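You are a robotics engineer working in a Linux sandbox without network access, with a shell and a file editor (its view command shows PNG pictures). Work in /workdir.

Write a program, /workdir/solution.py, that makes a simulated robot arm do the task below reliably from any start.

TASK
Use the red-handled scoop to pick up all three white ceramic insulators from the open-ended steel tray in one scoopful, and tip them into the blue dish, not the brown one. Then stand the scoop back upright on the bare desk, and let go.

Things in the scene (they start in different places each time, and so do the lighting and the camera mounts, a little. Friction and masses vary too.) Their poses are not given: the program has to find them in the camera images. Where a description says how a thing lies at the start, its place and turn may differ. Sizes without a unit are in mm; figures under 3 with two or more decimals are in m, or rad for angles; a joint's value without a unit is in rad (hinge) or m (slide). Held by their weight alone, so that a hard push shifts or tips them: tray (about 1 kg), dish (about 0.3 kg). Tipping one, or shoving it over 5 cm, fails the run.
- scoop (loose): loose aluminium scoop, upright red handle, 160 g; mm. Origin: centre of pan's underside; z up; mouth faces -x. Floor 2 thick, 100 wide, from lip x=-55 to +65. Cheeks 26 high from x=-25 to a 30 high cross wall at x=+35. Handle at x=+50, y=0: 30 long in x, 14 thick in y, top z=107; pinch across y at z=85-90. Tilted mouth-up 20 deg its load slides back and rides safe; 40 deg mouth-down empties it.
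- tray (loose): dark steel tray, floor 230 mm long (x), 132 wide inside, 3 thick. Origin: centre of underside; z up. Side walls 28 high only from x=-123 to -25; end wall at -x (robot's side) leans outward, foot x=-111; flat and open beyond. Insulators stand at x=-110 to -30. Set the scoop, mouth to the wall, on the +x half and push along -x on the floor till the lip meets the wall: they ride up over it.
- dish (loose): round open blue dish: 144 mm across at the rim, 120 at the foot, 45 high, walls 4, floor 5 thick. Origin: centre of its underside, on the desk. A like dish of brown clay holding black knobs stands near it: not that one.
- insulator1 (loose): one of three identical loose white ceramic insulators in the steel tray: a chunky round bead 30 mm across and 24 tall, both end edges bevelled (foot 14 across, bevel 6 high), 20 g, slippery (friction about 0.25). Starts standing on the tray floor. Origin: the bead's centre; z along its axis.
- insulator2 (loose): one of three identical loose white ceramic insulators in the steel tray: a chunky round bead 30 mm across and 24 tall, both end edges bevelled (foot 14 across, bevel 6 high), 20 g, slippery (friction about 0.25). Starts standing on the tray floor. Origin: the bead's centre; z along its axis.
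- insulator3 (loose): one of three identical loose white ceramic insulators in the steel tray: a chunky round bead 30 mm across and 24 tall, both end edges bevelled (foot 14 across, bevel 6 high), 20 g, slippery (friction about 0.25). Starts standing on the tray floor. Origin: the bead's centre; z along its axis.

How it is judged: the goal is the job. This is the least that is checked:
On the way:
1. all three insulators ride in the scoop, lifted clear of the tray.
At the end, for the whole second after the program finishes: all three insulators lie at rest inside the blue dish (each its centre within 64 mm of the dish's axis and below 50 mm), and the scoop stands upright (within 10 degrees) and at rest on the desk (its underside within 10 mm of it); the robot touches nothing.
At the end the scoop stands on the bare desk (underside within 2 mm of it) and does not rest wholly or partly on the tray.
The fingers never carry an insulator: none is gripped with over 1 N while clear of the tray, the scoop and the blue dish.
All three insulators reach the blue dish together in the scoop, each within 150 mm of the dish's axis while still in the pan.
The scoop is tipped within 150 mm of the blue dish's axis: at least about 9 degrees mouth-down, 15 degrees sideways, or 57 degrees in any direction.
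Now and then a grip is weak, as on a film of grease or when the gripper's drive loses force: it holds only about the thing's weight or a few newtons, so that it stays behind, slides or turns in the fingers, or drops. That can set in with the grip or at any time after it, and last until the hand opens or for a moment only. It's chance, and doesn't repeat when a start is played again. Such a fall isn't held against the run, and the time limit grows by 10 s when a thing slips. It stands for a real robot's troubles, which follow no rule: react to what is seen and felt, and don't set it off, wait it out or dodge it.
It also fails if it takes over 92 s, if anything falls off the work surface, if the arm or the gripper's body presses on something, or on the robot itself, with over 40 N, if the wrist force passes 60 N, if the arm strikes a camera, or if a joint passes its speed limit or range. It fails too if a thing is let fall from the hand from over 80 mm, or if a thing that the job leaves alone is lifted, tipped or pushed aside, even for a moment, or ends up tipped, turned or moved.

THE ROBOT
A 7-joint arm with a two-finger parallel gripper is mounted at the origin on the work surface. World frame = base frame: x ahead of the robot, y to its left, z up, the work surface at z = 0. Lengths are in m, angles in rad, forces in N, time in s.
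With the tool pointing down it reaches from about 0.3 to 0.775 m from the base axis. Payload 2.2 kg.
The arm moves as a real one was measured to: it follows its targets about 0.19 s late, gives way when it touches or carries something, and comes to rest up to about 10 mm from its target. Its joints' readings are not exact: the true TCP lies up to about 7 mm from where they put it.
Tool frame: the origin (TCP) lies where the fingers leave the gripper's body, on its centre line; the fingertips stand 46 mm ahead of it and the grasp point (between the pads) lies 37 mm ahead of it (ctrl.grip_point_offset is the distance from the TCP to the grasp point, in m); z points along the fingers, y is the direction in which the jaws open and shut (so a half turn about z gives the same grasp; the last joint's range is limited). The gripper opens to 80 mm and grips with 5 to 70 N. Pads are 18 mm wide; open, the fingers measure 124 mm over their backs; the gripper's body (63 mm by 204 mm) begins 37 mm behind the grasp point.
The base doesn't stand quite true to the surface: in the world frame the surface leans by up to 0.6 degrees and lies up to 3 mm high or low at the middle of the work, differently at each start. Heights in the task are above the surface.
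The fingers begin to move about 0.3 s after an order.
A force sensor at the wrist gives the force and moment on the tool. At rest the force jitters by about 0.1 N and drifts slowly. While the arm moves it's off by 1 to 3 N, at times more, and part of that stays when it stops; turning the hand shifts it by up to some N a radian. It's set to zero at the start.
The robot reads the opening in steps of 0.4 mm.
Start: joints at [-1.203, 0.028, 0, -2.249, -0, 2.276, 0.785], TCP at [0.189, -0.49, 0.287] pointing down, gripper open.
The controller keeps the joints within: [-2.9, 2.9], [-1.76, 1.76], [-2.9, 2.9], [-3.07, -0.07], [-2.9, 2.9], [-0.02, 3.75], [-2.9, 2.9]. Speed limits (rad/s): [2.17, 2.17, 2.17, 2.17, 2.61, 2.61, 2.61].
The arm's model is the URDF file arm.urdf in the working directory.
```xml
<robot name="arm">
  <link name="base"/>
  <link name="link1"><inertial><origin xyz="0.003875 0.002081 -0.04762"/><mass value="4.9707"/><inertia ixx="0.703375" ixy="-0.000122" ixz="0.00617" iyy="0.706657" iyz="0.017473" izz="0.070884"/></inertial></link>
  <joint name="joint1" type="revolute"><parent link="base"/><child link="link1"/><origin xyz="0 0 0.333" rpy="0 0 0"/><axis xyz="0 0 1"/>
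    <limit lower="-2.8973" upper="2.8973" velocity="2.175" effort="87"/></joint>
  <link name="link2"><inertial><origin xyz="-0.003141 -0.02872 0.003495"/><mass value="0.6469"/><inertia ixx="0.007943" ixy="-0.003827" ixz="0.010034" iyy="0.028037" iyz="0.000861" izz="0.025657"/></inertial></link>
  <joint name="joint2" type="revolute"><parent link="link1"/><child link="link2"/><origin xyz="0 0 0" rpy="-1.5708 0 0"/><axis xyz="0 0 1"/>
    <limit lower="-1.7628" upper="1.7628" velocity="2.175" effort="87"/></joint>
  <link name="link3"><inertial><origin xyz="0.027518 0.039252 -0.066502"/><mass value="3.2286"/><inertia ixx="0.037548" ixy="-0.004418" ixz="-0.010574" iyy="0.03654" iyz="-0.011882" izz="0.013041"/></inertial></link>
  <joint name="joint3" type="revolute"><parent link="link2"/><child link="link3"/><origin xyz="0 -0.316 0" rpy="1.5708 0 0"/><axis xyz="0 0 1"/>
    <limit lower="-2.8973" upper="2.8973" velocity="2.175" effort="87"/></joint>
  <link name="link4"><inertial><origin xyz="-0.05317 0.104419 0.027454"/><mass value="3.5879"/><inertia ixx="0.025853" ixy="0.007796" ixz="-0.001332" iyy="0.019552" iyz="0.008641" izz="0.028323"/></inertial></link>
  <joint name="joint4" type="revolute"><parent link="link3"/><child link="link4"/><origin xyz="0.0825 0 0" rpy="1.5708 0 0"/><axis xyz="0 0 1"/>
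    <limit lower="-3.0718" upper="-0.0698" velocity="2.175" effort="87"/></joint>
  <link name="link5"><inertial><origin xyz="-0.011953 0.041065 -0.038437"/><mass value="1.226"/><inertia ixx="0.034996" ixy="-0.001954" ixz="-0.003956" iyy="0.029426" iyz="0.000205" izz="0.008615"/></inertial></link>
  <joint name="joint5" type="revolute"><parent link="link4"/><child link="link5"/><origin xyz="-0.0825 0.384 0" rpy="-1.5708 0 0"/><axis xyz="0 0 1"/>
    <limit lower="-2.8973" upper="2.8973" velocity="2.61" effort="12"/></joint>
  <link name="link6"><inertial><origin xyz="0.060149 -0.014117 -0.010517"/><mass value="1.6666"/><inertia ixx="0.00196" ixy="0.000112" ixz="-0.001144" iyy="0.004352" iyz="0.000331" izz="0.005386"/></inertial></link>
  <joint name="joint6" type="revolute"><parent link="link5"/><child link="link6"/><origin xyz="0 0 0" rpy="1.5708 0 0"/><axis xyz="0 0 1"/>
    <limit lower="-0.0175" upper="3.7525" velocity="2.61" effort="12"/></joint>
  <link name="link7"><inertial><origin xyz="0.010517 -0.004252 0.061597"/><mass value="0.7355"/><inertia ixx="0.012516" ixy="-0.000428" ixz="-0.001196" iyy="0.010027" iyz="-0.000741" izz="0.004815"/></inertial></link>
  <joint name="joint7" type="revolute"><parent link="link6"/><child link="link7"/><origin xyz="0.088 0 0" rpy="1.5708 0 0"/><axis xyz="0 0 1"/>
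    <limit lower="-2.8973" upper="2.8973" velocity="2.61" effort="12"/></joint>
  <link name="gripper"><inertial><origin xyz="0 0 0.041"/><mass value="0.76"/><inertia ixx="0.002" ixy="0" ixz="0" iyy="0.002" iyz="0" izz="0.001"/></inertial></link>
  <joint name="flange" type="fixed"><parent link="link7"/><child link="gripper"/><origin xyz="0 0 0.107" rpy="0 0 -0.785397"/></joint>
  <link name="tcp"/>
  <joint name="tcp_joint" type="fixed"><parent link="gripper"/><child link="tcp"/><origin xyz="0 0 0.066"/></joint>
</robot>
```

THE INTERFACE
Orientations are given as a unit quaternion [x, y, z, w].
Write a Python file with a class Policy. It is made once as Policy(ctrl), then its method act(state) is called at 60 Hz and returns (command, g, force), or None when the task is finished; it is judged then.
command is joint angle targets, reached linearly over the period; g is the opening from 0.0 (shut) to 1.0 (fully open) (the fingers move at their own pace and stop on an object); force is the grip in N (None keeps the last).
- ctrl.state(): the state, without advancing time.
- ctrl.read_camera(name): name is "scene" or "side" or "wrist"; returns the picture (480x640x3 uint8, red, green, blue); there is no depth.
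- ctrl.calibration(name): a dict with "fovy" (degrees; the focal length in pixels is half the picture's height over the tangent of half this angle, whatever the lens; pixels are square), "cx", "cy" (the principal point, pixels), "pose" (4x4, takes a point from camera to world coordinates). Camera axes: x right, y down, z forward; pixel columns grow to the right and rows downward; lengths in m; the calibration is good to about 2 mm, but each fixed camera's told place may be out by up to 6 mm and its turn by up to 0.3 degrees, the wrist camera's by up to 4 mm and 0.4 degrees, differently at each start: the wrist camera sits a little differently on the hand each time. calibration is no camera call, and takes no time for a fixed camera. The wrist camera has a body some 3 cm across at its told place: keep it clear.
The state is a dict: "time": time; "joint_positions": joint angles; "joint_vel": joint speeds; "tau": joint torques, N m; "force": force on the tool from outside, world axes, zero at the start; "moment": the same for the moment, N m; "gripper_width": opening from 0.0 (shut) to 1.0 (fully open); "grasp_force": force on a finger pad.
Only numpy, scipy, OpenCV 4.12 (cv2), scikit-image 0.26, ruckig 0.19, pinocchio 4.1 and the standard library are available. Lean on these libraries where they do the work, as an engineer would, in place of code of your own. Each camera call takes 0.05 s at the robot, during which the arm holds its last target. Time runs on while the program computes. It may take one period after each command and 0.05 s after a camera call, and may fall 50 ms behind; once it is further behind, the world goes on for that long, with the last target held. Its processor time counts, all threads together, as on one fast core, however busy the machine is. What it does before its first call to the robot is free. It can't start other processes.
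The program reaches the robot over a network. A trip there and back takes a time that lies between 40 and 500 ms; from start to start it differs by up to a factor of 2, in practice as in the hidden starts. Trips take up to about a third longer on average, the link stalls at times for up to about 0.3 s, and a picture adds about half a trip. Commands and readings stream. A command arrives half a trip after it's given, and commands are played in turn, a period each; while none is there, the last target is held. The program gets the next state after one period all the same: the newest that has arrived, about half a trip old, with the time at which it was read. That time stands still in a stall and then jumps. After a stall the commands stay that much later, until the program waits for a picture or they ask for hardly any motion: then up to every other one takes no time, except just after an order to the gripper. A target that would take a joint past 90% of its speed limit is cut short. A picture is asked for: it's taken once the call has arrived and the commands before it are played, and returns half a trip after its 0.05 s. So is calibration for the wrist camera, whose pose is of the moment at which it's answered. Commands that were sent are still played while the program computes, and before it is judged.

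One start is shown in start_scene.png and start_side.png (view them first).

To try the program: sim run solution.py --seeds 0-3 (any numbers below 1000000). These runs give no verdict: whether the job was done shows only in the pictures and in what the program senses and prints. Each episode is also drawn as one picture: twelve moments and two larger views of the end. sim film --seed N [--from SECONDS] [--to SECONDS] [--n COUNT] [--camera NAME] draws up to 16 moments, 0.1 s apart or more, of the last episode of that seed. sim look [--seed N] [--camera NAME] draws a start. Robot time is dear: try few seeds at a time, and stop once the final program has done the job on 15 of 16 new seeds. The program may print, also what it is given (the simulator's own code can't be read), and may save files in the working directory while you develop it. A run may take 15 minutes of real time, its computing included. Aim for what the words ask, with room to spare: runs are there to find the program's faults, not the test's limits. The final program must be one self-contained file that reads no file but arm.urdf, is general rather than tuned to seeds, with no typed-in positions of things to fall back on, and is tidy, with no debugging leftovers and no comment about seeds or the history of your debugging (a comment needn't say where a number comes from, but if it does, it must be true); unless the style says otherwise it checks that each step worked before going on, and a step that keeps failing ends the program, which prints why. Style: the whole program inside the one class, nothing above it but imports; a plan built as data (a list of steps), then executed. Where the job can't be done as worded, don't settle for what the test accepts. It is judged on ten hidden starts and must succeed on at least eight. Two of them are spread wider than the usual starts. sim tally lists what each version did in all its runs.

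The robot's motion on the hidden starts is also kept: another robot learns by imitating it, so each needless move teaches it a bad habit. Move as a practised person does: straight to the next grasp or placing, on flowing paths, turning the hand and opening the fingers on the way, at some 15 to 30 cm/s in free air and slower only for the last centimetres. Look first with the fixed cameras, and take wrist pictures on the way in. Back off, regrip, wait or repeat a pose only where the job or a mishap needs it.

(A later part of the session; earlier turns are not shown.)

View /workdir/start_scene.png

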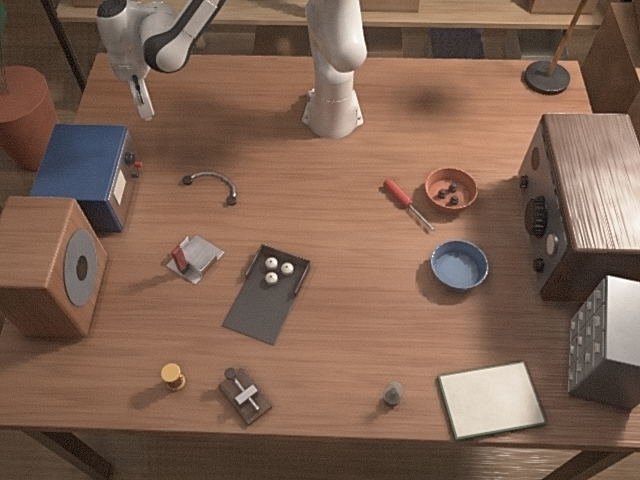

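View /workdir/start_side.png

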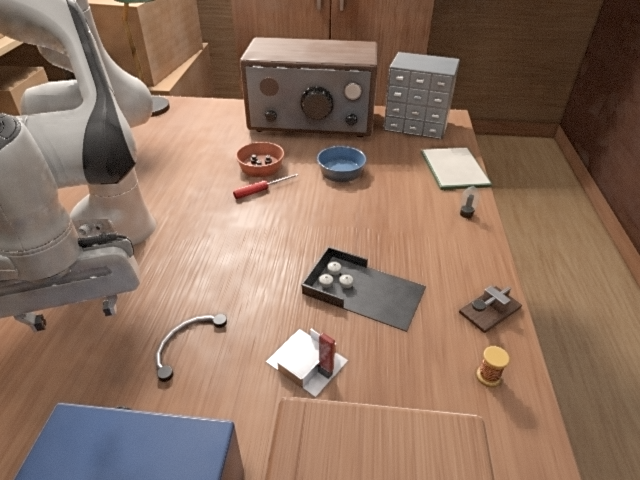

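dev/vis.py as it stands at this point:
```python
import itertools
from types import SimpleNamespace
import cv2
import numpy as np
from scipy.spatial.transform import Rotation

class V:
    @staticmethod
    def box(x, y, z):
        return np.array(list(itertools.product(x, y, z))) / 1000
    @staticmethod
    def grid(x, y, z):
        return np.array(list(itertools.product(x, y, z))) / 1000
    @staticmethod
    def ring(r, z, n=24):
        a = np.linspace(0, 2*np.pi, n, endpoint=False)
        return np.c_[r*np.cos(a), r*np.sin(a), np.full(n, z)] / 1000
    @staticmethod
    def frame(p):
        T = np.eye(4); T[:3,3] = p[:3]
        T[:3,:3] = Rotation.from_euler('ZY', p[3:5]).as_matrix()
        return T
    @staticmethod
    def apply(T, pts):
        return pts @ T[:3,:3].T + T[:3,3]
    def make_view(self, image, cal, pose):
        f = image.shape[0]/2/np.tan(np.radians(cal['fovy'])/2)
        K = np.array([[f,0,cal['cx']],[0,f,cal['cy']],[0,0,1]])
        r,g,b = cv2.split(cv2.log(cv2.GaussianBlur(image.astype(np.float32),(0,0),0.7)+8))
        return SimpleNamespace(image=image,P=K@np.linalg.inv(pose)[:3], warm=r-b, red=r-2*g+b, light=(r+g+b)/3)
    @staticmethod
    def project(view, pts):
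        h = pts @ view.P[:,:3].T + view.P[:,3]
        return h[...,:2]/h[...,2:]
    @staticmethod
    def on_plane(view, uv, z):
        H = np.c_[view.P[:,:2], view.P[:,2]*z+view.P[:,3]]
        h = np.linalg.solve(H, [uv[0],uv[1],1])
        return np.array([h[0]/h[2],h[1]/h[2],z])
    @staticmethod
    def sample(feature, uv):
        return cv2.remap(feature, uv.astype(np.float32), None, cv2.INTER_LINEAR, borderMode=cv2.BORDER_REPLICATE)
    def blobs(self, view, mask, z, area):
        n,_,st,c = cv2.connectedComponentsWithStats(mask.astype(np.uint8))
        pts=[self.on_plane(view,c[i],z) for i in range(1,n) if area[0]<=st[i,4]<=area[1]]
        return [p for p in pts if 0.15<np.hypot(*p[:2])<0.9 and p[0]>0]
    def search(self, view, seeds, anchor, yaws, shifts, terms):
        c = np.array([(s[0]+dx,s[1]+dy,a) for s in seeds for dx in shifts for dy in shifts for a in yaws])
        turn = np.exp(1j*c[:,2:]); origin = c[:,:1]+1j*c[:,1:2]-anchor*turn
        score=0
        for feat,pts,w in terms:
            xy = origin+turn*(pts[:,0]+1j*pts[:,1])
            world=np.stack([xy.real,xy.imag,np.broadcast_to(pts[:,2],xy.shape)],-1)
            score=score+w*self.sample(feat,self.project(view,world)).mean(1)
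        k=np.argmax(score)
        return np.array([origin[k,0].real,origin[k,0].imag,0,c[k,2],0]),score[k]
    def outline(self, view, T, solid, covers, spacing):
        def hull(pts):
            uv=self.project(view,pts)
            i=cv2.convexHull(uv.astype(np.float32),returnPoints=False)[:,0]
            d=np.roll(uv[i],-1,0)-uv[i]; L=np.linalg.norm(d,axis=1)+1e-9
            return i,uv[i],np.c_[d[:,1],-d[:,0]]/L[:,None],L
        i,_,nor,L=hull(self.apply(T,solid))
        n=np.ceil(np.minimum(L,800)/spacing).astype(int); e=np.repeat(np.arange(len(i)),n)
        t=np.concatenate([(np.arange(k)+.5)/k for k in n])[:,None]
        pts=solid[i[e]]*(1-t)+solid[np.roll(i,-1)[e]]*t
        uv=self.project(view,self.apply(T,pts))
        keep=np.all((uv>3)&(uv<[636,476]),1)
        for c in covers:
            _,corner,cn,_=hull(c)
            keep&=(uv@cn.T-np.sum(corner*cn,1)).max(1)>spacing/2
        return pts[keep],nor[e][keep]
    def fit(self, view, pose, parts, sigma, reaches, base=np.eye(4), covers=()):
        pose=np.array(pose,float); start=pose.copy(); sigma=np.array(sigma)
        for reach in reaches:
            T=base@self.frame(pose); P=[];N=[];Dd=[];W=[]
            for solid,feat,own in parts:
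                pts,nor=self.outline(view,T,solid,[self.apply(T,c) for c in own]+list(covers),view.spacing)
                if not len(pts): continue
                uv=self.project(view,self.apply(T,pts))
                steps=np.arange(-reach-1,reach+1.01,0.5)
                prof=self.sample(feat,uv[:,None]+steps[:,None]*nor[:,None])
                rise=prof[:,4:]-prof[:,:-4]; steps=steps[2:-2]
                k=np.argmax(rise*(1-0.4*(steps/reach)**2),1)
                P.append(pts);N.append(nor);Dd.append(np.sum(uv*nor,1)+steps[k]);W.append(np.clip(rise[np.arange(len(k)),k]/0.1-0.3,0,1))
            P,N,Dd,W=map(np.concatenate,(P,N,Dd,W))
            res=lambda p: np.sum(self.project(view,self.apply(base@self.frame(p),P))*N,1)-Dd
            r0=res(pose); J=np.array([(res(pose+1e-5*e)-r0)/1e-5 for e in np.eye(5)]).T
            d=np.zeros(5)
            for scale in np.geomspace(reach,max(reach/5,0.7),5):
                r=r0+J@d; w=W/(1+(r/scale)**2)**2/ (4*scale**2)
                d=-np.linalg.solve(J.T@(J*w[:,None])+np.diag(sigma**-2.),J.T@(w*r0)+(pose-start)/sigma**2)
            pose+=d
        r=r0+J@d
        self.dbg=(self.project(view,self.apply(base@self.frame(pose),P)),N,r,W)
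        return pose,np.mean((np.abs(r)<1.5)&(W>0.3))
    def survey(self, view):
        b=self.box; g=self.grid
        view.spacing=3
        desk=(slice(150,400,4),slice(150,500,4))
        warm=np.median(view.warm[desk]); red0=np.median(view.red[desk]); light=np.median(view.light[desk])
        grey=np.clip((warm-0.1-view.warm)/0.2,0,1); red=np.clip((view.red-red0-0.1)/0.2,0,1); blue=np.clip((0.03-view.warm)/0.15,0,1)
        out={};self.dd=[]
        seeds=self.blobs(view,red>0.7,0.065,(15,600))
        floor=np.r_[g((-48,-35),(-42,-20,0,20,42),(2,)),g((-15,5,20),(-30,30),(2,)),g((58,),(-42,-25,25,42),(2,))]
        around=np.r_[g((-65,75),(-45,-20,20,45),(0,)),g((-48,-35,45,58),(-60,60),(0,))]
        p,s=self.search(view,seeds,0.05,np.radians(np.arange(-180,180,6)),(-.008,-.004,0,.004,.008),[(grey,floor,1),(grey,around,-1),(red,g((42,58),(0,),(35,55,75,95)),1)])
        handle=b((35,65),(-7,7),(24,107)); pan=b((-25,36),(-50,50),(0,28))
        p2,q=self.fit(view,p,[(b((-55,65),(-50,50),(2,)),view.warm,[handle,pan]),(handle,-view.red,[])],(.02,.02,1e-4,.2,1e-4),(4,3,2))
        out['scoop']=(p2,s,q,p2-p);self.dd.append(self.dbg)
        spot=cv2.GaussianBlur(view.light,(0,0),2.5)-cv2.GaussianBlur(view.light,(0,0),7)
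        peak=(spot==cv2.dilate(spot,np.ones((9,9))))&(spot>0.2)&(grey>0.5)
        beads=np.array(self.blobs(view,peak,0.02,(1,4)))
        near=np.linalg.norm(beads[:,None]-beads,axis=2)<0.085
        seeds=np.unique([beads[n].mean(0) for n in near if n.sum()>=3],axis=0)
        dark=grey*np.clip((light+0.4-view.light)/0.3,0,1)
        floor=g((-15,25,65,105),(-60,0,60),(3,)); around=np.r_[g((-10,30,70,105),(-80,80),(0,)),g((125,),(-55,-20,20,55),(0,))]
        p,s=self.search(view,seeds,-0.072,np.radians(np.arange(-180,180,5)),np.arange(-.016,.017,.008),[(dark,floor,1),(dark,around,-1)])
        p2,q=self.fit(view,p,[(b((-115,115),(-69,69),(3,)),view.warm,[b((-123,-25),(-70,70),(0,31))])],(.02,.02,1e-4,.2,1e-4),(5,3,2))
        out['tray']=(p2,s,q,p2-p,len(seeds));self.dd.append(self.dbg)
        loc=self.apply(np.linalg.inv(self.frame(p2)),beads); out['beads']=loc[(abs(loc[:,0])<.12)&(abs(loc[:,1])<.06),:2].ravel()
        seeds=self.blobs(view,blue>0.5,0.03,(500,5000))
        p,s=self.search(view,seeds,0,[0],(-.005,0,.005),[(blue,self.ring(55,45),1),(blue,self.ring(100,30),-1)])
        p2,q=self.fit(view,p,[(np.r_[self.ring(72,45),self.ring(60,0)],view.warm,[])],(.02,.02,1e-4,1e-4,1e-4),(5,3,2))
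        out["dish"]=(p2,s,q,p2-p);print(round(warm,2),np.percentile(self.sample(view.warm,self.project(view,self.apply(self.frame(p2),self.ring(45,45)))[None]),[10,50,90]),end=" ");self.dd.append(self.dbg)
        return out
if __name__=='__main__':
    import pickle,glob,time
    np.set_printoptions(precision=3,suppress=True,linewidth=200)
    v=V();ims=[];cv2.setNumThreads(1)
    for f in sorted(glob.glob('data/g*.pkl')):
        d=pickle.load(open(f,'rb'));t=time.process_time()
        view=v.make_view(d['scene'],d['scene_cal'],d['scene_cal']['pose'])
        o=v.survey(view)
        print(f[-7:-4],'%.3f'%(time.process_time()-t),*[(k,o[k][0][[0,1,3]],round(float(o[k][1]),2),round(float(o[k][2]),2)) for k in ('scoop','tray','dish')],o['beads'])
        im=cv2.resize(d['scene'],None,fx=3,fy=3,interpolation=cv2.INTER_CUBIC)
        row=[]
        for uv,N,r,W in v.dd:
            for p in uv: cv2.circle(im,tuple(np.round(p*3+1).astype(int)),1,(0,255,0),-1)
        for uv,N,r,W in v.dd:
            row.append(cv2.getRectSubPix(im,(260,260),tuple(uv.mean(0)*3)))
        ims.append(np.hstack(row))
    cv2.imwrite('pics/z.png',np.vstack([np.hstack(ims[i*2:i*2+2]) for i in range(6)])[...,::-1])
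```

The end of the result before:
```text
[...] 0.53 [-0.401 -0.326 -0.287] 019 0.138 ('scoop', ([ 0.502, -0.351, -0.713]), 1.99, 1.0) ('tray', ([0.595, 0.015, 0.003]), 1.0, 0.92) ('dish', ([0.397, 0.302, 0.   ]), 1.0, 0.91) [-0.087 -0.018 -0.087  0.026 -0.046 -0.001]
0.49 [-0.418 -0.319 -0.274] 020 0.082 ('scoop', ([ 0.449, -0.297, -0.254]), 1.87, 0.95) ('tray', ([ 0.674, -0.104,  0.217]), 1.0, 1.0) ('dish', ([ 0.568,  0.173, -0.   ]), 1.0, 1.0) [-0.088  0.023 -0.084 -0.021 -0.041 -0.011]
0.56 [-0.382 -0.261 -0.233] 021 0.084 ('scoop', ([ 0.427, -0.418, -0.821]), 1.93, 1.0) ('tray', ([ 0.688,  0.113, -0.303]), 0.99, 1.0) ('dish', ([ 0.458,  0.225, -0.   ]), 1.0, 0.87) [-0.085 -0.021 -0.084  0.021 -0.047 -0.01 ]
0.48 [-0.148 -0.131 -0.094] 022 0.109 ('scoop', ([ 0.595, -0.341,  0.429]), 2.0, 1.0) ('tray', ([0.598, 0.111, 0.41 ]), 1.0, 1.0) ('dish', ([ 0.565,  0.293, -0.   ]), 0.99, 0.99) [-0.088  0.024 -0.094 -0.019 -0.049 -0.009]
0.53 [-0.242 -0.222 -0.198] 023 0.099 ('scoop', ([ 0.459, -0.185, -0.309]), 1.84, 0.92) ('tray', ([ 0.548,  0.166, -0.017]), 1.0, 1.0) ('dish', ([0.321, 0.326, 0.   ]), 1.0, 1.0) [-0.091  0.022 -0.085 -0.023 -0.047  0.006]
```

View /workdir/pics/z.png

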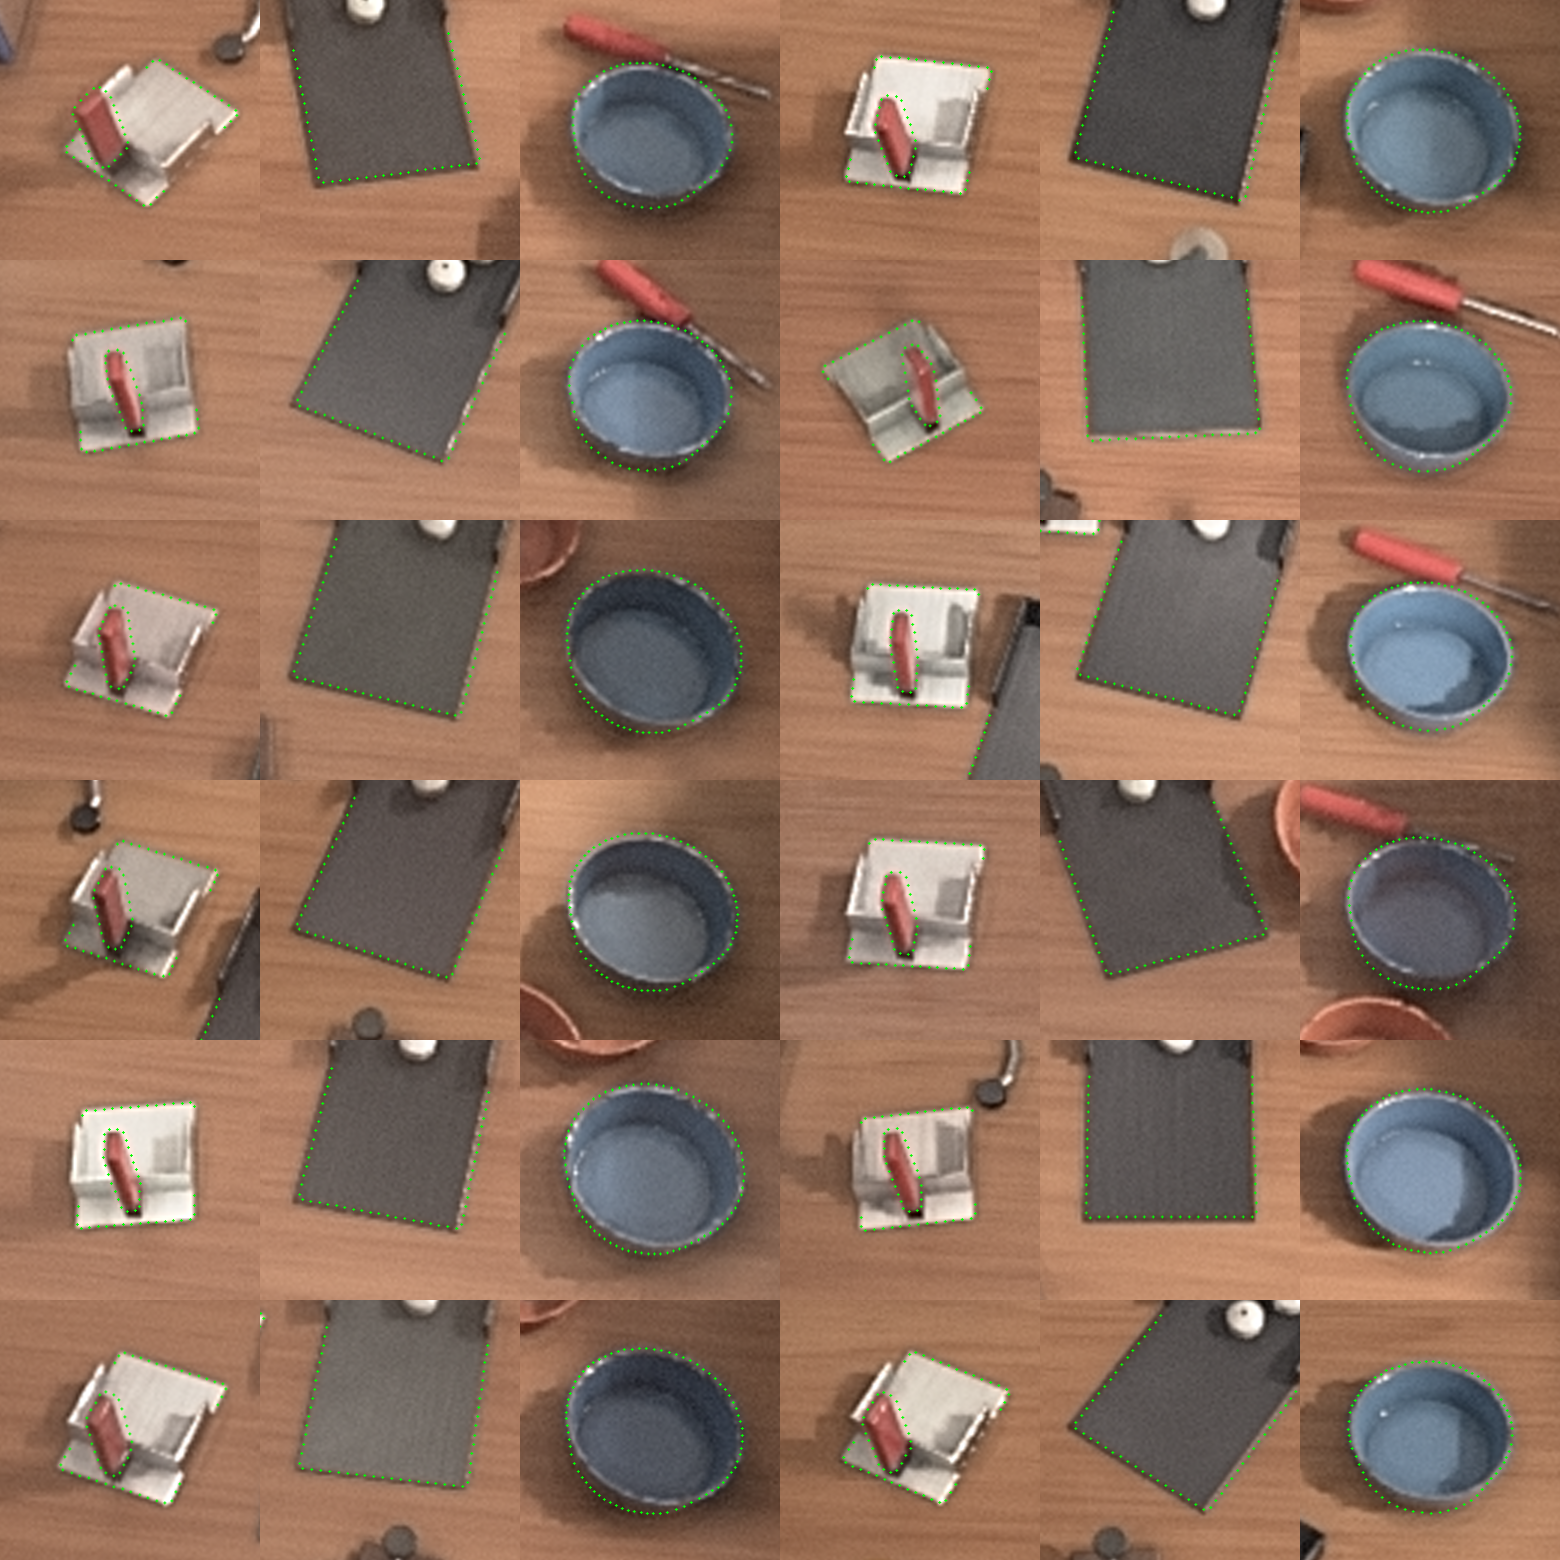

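```bash
cd /workdir; mkdir -p logs; cat > dev/mk1.py <<'E'
src=open('dev/vis.py').read().split("if __name__")[0]
src+='''
import pinocchio as pin, ruckig, pickle, os
class Policy(V):
    def __init__(s,ctrl):
        cv2.setNumThreads(1)
        s.ctrl=ctrl; s.m=pin.buildModelFromUrdf('arm.urdf'); s.d=s.m.createData(); s.fid=s.m.getFrameId('tcp')
        s.log=[];s.pics=[];s.tag='';s.legs=[];s.g=1.0;s.f=40
        s.run=s.main()
    def act(s,st):
        s.st=st; r=next(s.run,None)
        if r is None: pickle.dump((s.log,s.pics,s.info),open('logs/e%03d.pkl'%len(os.listdir('logs')),'wb'))
        return r
    def fk(s,q):
        pin.framesForwardKinematics(s.m,s.d,q); return s.d.oMf[s.fid].homogeneous
    def ik(s,T,q):
        for _ in range(3):
            C=s.fk(q); e=np.r_[T[:3,3]-C[:3,3],pin.log3(T[:3,:3]@C[:3,:3].T)]
            J=pin.computeFrameJacobian(s.m,s.d,q,s.fid,pin.LOCAL_WORLD_ALIGNED)
            n=np.zeros(7);n[2]=-0.02*q[2]
            q=q+n+J.T@np.linalg.solve(J@J.T+1e-5*np.eye(6),e-J@n)
        return q
    def pose_of(s,T):
        y,p,r=Rotation.from_matrix(T[:3,:3]).as_euler('ZYX'); return np.r_[T[:3,3],y,p]
    def now(s): return s.pose_of(s.fk(s.st['joint_positions'])@np.linalg.inv(s.hand))
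    def tick(s):
        p=s.goal.copy()
        for l in s.legs:
            l.t+=1/60; p-=l.delta*(1-l.tr.at_time(min(l.t,l.tr.duration))[0][0])
        s.legs=[l for l in s.legs if l.t<l.tr.duration]
        s.p=p; s.q=s.ik(s.frame(p)@s.hand,s.q)
        s.log.append(dict(s.st,tag=s.tag,ref=p,q=s.q,now=s.now()))
        return s.q,s.g,s.f
    def move(s,goal,v=0.25,blend=0,until=None):
        goal=np.array(goal,float);delta=goal-s.goal; s.goal=goal
        L=max(np.linalg.norm(delta[:3]),0.25*np.linalg.norm(delta[3:]),1e-4)
        i=ruckig.InputParameter(1);i.target_position=[1];i.max_velocity=[v/L];i.max_acceleration=[0.7/L];i.max_jerk=[4/L]
        tr=ruckig.Trajectory(1);ruckig.Ruckig(1).calculate(i,tr)
        l=SimpleNamespace(delta=delta,tr=tr,t=0);s.legs.append(l)
        while l.t<tr.duration-blend:
            yield s.tick()
            if until and until():
                s.legs=[];s.goal=s.p;print('stopped',s.tag,s.p,s.now());return
    def wait(s,t):
        for _ in range(int(t*60)): yield s.tick()
    def pic(s,*names):
        for n in names:
            im=s.ctrl.read_camera(n); st=s.ctrl.state()
            s.pics.append(dict(name=n,im=im,tag=s.tag,tcp=s.fk(st['joint_positions']),t=st['time']))
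    def main(s):
        np.set_printoptions(precision=4,suppress=True)
        s.q=s.st['joint_positions']
        cal={n:s.ctrl.calibration(n) for n in('scene','side','wrist')}
        s.pic('scene'); o=s.survey(s.make_view(s.pics[0]['im'],cal['scene'],cal['scene']['pose']))
        s.hand=np.diag([1.,-1,-1,1]);s.hand[:3,3]=[0.105,0,0.087+0.0374]
        s.info=dict(cal=cal,o=o,X=np.linalg.inv(s.fk(s.q))@cal['wrist']['pose'],hand=s.hand)
        s.goal=s.now()
        def at(b,x,z,pitch=0,y=0): return np.r_[s.apply(s.frame(b),np.array([x,y,z])),b[3],np.radians(pitch)]
        S,T,D=o['scoop'][0],o['tray'][0],o['dish'][0]
        s.tag='hover';s.g=0.6
        yield from s.move(at(S,-.055,.06)); yield from s.wait(1); s.pic('wrist')
        s.tag='down'
        yield from s.move(at(S,-.055,0),.12); yield from s.wait(1); s.pic('wrist')
        s.tag='close';s.g=0;s.f=60
        yield from s.wait(1.5); s.pic('wrist')
        s.tag='lift'
        yield from s.move(at(S,-.055,.06),.15); yield from s.wait(1); s.pic('wrist')
        s.tag='totray'
        yield from s.move(at(T,-.012,.05,-2)); yield from s.wait(1); s.pic('wrist','side','scene')
        s.tag='touch'
        yield from s.move(at(T,-.012,.02,-2),.1); yield from s.wait(.6); s.pic('wrist')
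        f0=s.st['force'].copy()
        yield from s.move(at(T,-.012,-.02,-2),.015,until=lambda:s.st['force'][2]-f0[2]>2.5); yield from s.wait(.7); s.pic('wrist','side')
        s.tag='push'; z=s.goal[2]; f0=s.st['force'].copy(); ax=s.frame(T)[:3,0]
        yield from s.move(at(T,-.13,z,-2),.03,until=lambda:(s.st['force']-f0)@ax>7); yield from s.wait(.7); s.pic('wrist','side')
        s.tag='tilt'
        g=s.goal+np.r_[0,0,.06,0,0];g[4]=np.radians(20)
        yield from s.move(g,.08,blend=.3)
        yield from s.move(g+np.r_[0,0,.045,0,0],.1);yield from s.wait(.7); s.pic('wrist','side','scene')
        s.tag='carry'; D[3]=np.arctan2(D[1],D[0])-0.5
        yield from s.move(at(D,.025,.105,20),.2); yield from s.wait(.7); s.pic('wrist','side','scene')
        s.tag='pour'
        yield from s.move(at(D,.025,.065,0),.15,blend=.3); yield from s.move(at(D,.025,.05,-40),.12);yield from s.wait(1); s.pic('wrist','side','scene')
        s.tag='back'
        yield from s.move(at(D,.025,.08,0),.25,blend=.3); yield from s.move(at(S,-.055,.07),.28,blend=.3);
        yield from s.move(at(S,-.055,.015),.15); yield from s.wait(.6);s.pic('wrist','side','scene');f0=s.st['force'].copy()
        yield from s.move(at(S,-.055,-.02),.015,until=lambda:s.st['force'][2]-f0[2]>2.5);yield from s.wait(.4)
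        s.g=.6;s.tag='open';yield from s.wait(1);yield from s.move(s.goal+np.r_[0,0,.07,0,0],.2);yield from s.wait(.3)
'''
open('dev/exp1.py','w').write(src)
E
python dev/mk1.py; time sim run dev/exp1.py --seeds 1-1; ls pics logs
```

```text
seed 1: ran (46.09 s, 0.48 s of it while the program computed)
  peaks (forces smoothed over 0.04 s; joint_speed as a share of its limit): {'wrist_N': 8.63, 'joint_speed': 0.85}
  printed:
    0.57 [-0.3356 -0.3148 -0.2365] stopped touch [ 0.6262  0.0351 -0.0086  0.1006 -0.0349] [ 0.6185  0.0302  0.005   0.1196 -0.0184]
    stopped back [ 0.3765 -0.221  -0.0048  0.6288  0.    ] [ 0.3716 -0.219   0.0044  0.6264  0.0111]
seed 1 drawn, picture: /workdir/pics/film_25_1.png
1 run
logs:
e000.pkl

pics:
film_25_1.png
look_1.png
look_2.png
look_3.png
m0.png
m1.png
m2.png
m3.png
z.png

real	2m16.732s
user	0m0.091s
sys	0m0.005s
```

View /workdir/pics/film_25_1.png

```bash
cd /workdir; python -c "import matplotlib; print(matplotlib.__version__)"; cat > dev/show.py <<'E'
import pickle,sys,cv2,numpy as np
log,pics,info=pickle.load(open(sys.argv[1],'rb'))
def mont(ims,n,name,sc=1):
    while len(ims)%n: ims.append(np.zeros_like(ims[0]))
    cv2.imwrite(name,cv2.resize(np.vstack([np.hstack(ims[i:i+n]) for i in range(0,len(ims),n)])[...,::-1],None,fx=sc,fy=sc,interpolation=cv2.INTER_AREA))
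lab=lambda p: cv2.putText(p['im'].copy(),'%s %.1f'%(p['tag'],p['t']),(5,20),0,.7,(0,255,0),2)
mont([lab(p) for p in pics if p['name']=='wrist'],3,'pics/w.png')
mont([lab(p) for p in pics if p['name']!='wrist'],3,'pics/f.png')
E
python dev/show.py logs/e000.pkl
```

View /workdir/pics/w.png

View /workdir/pics/f.png

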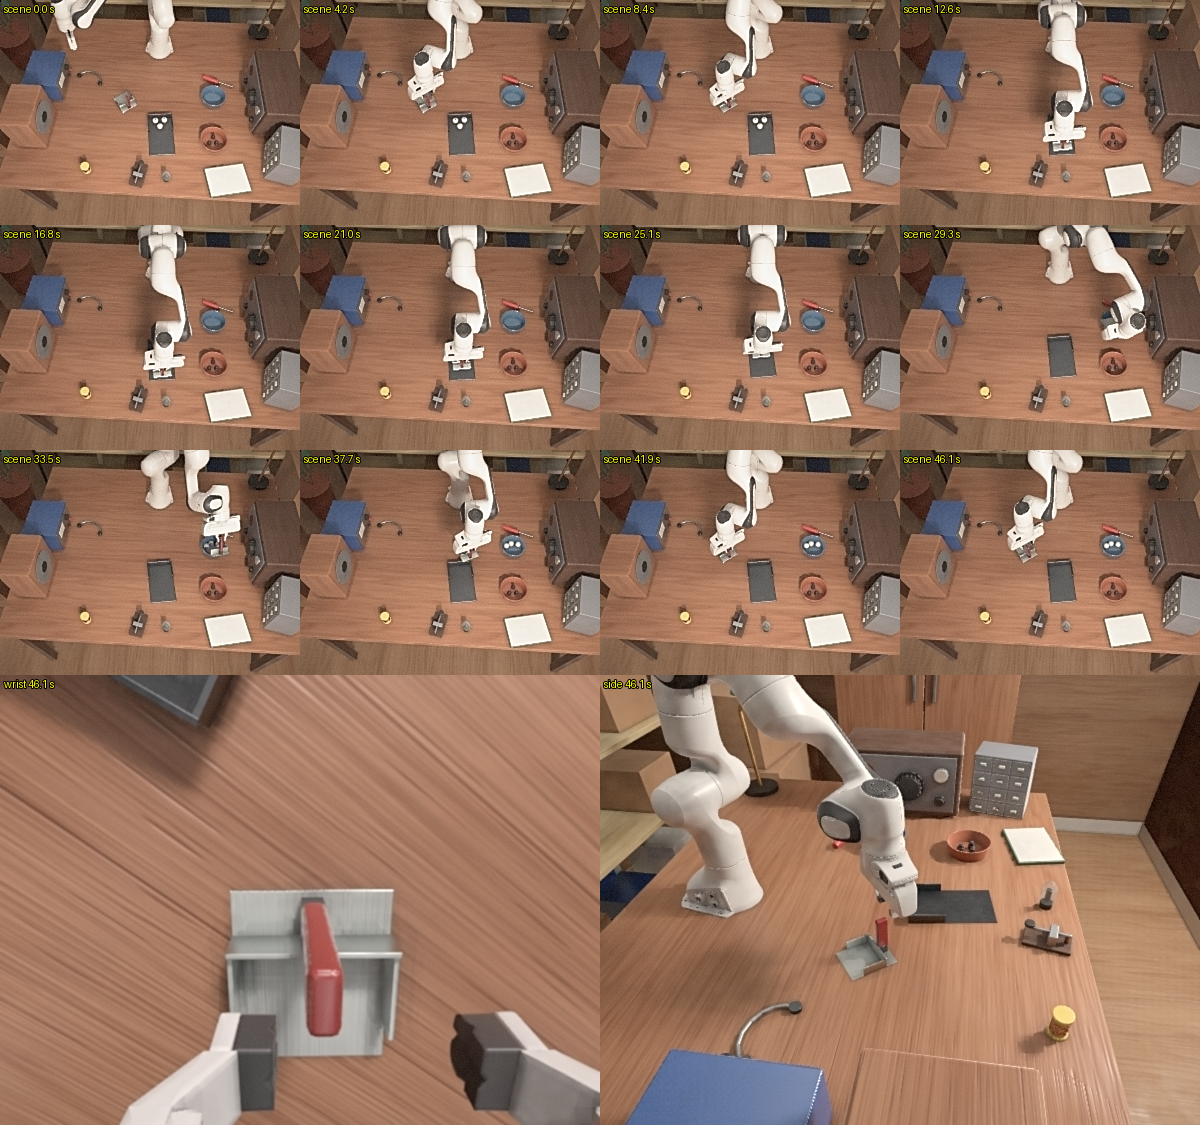

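```text
Traceback (most recent call last):
  File "<string>", line 1, in <module>
    import matplotlib; print(matplotlib.__version__)
    ^^^^^^^^^^^^^^^^^
ModuleNotFoundError: No module named 'matplotlib'
```

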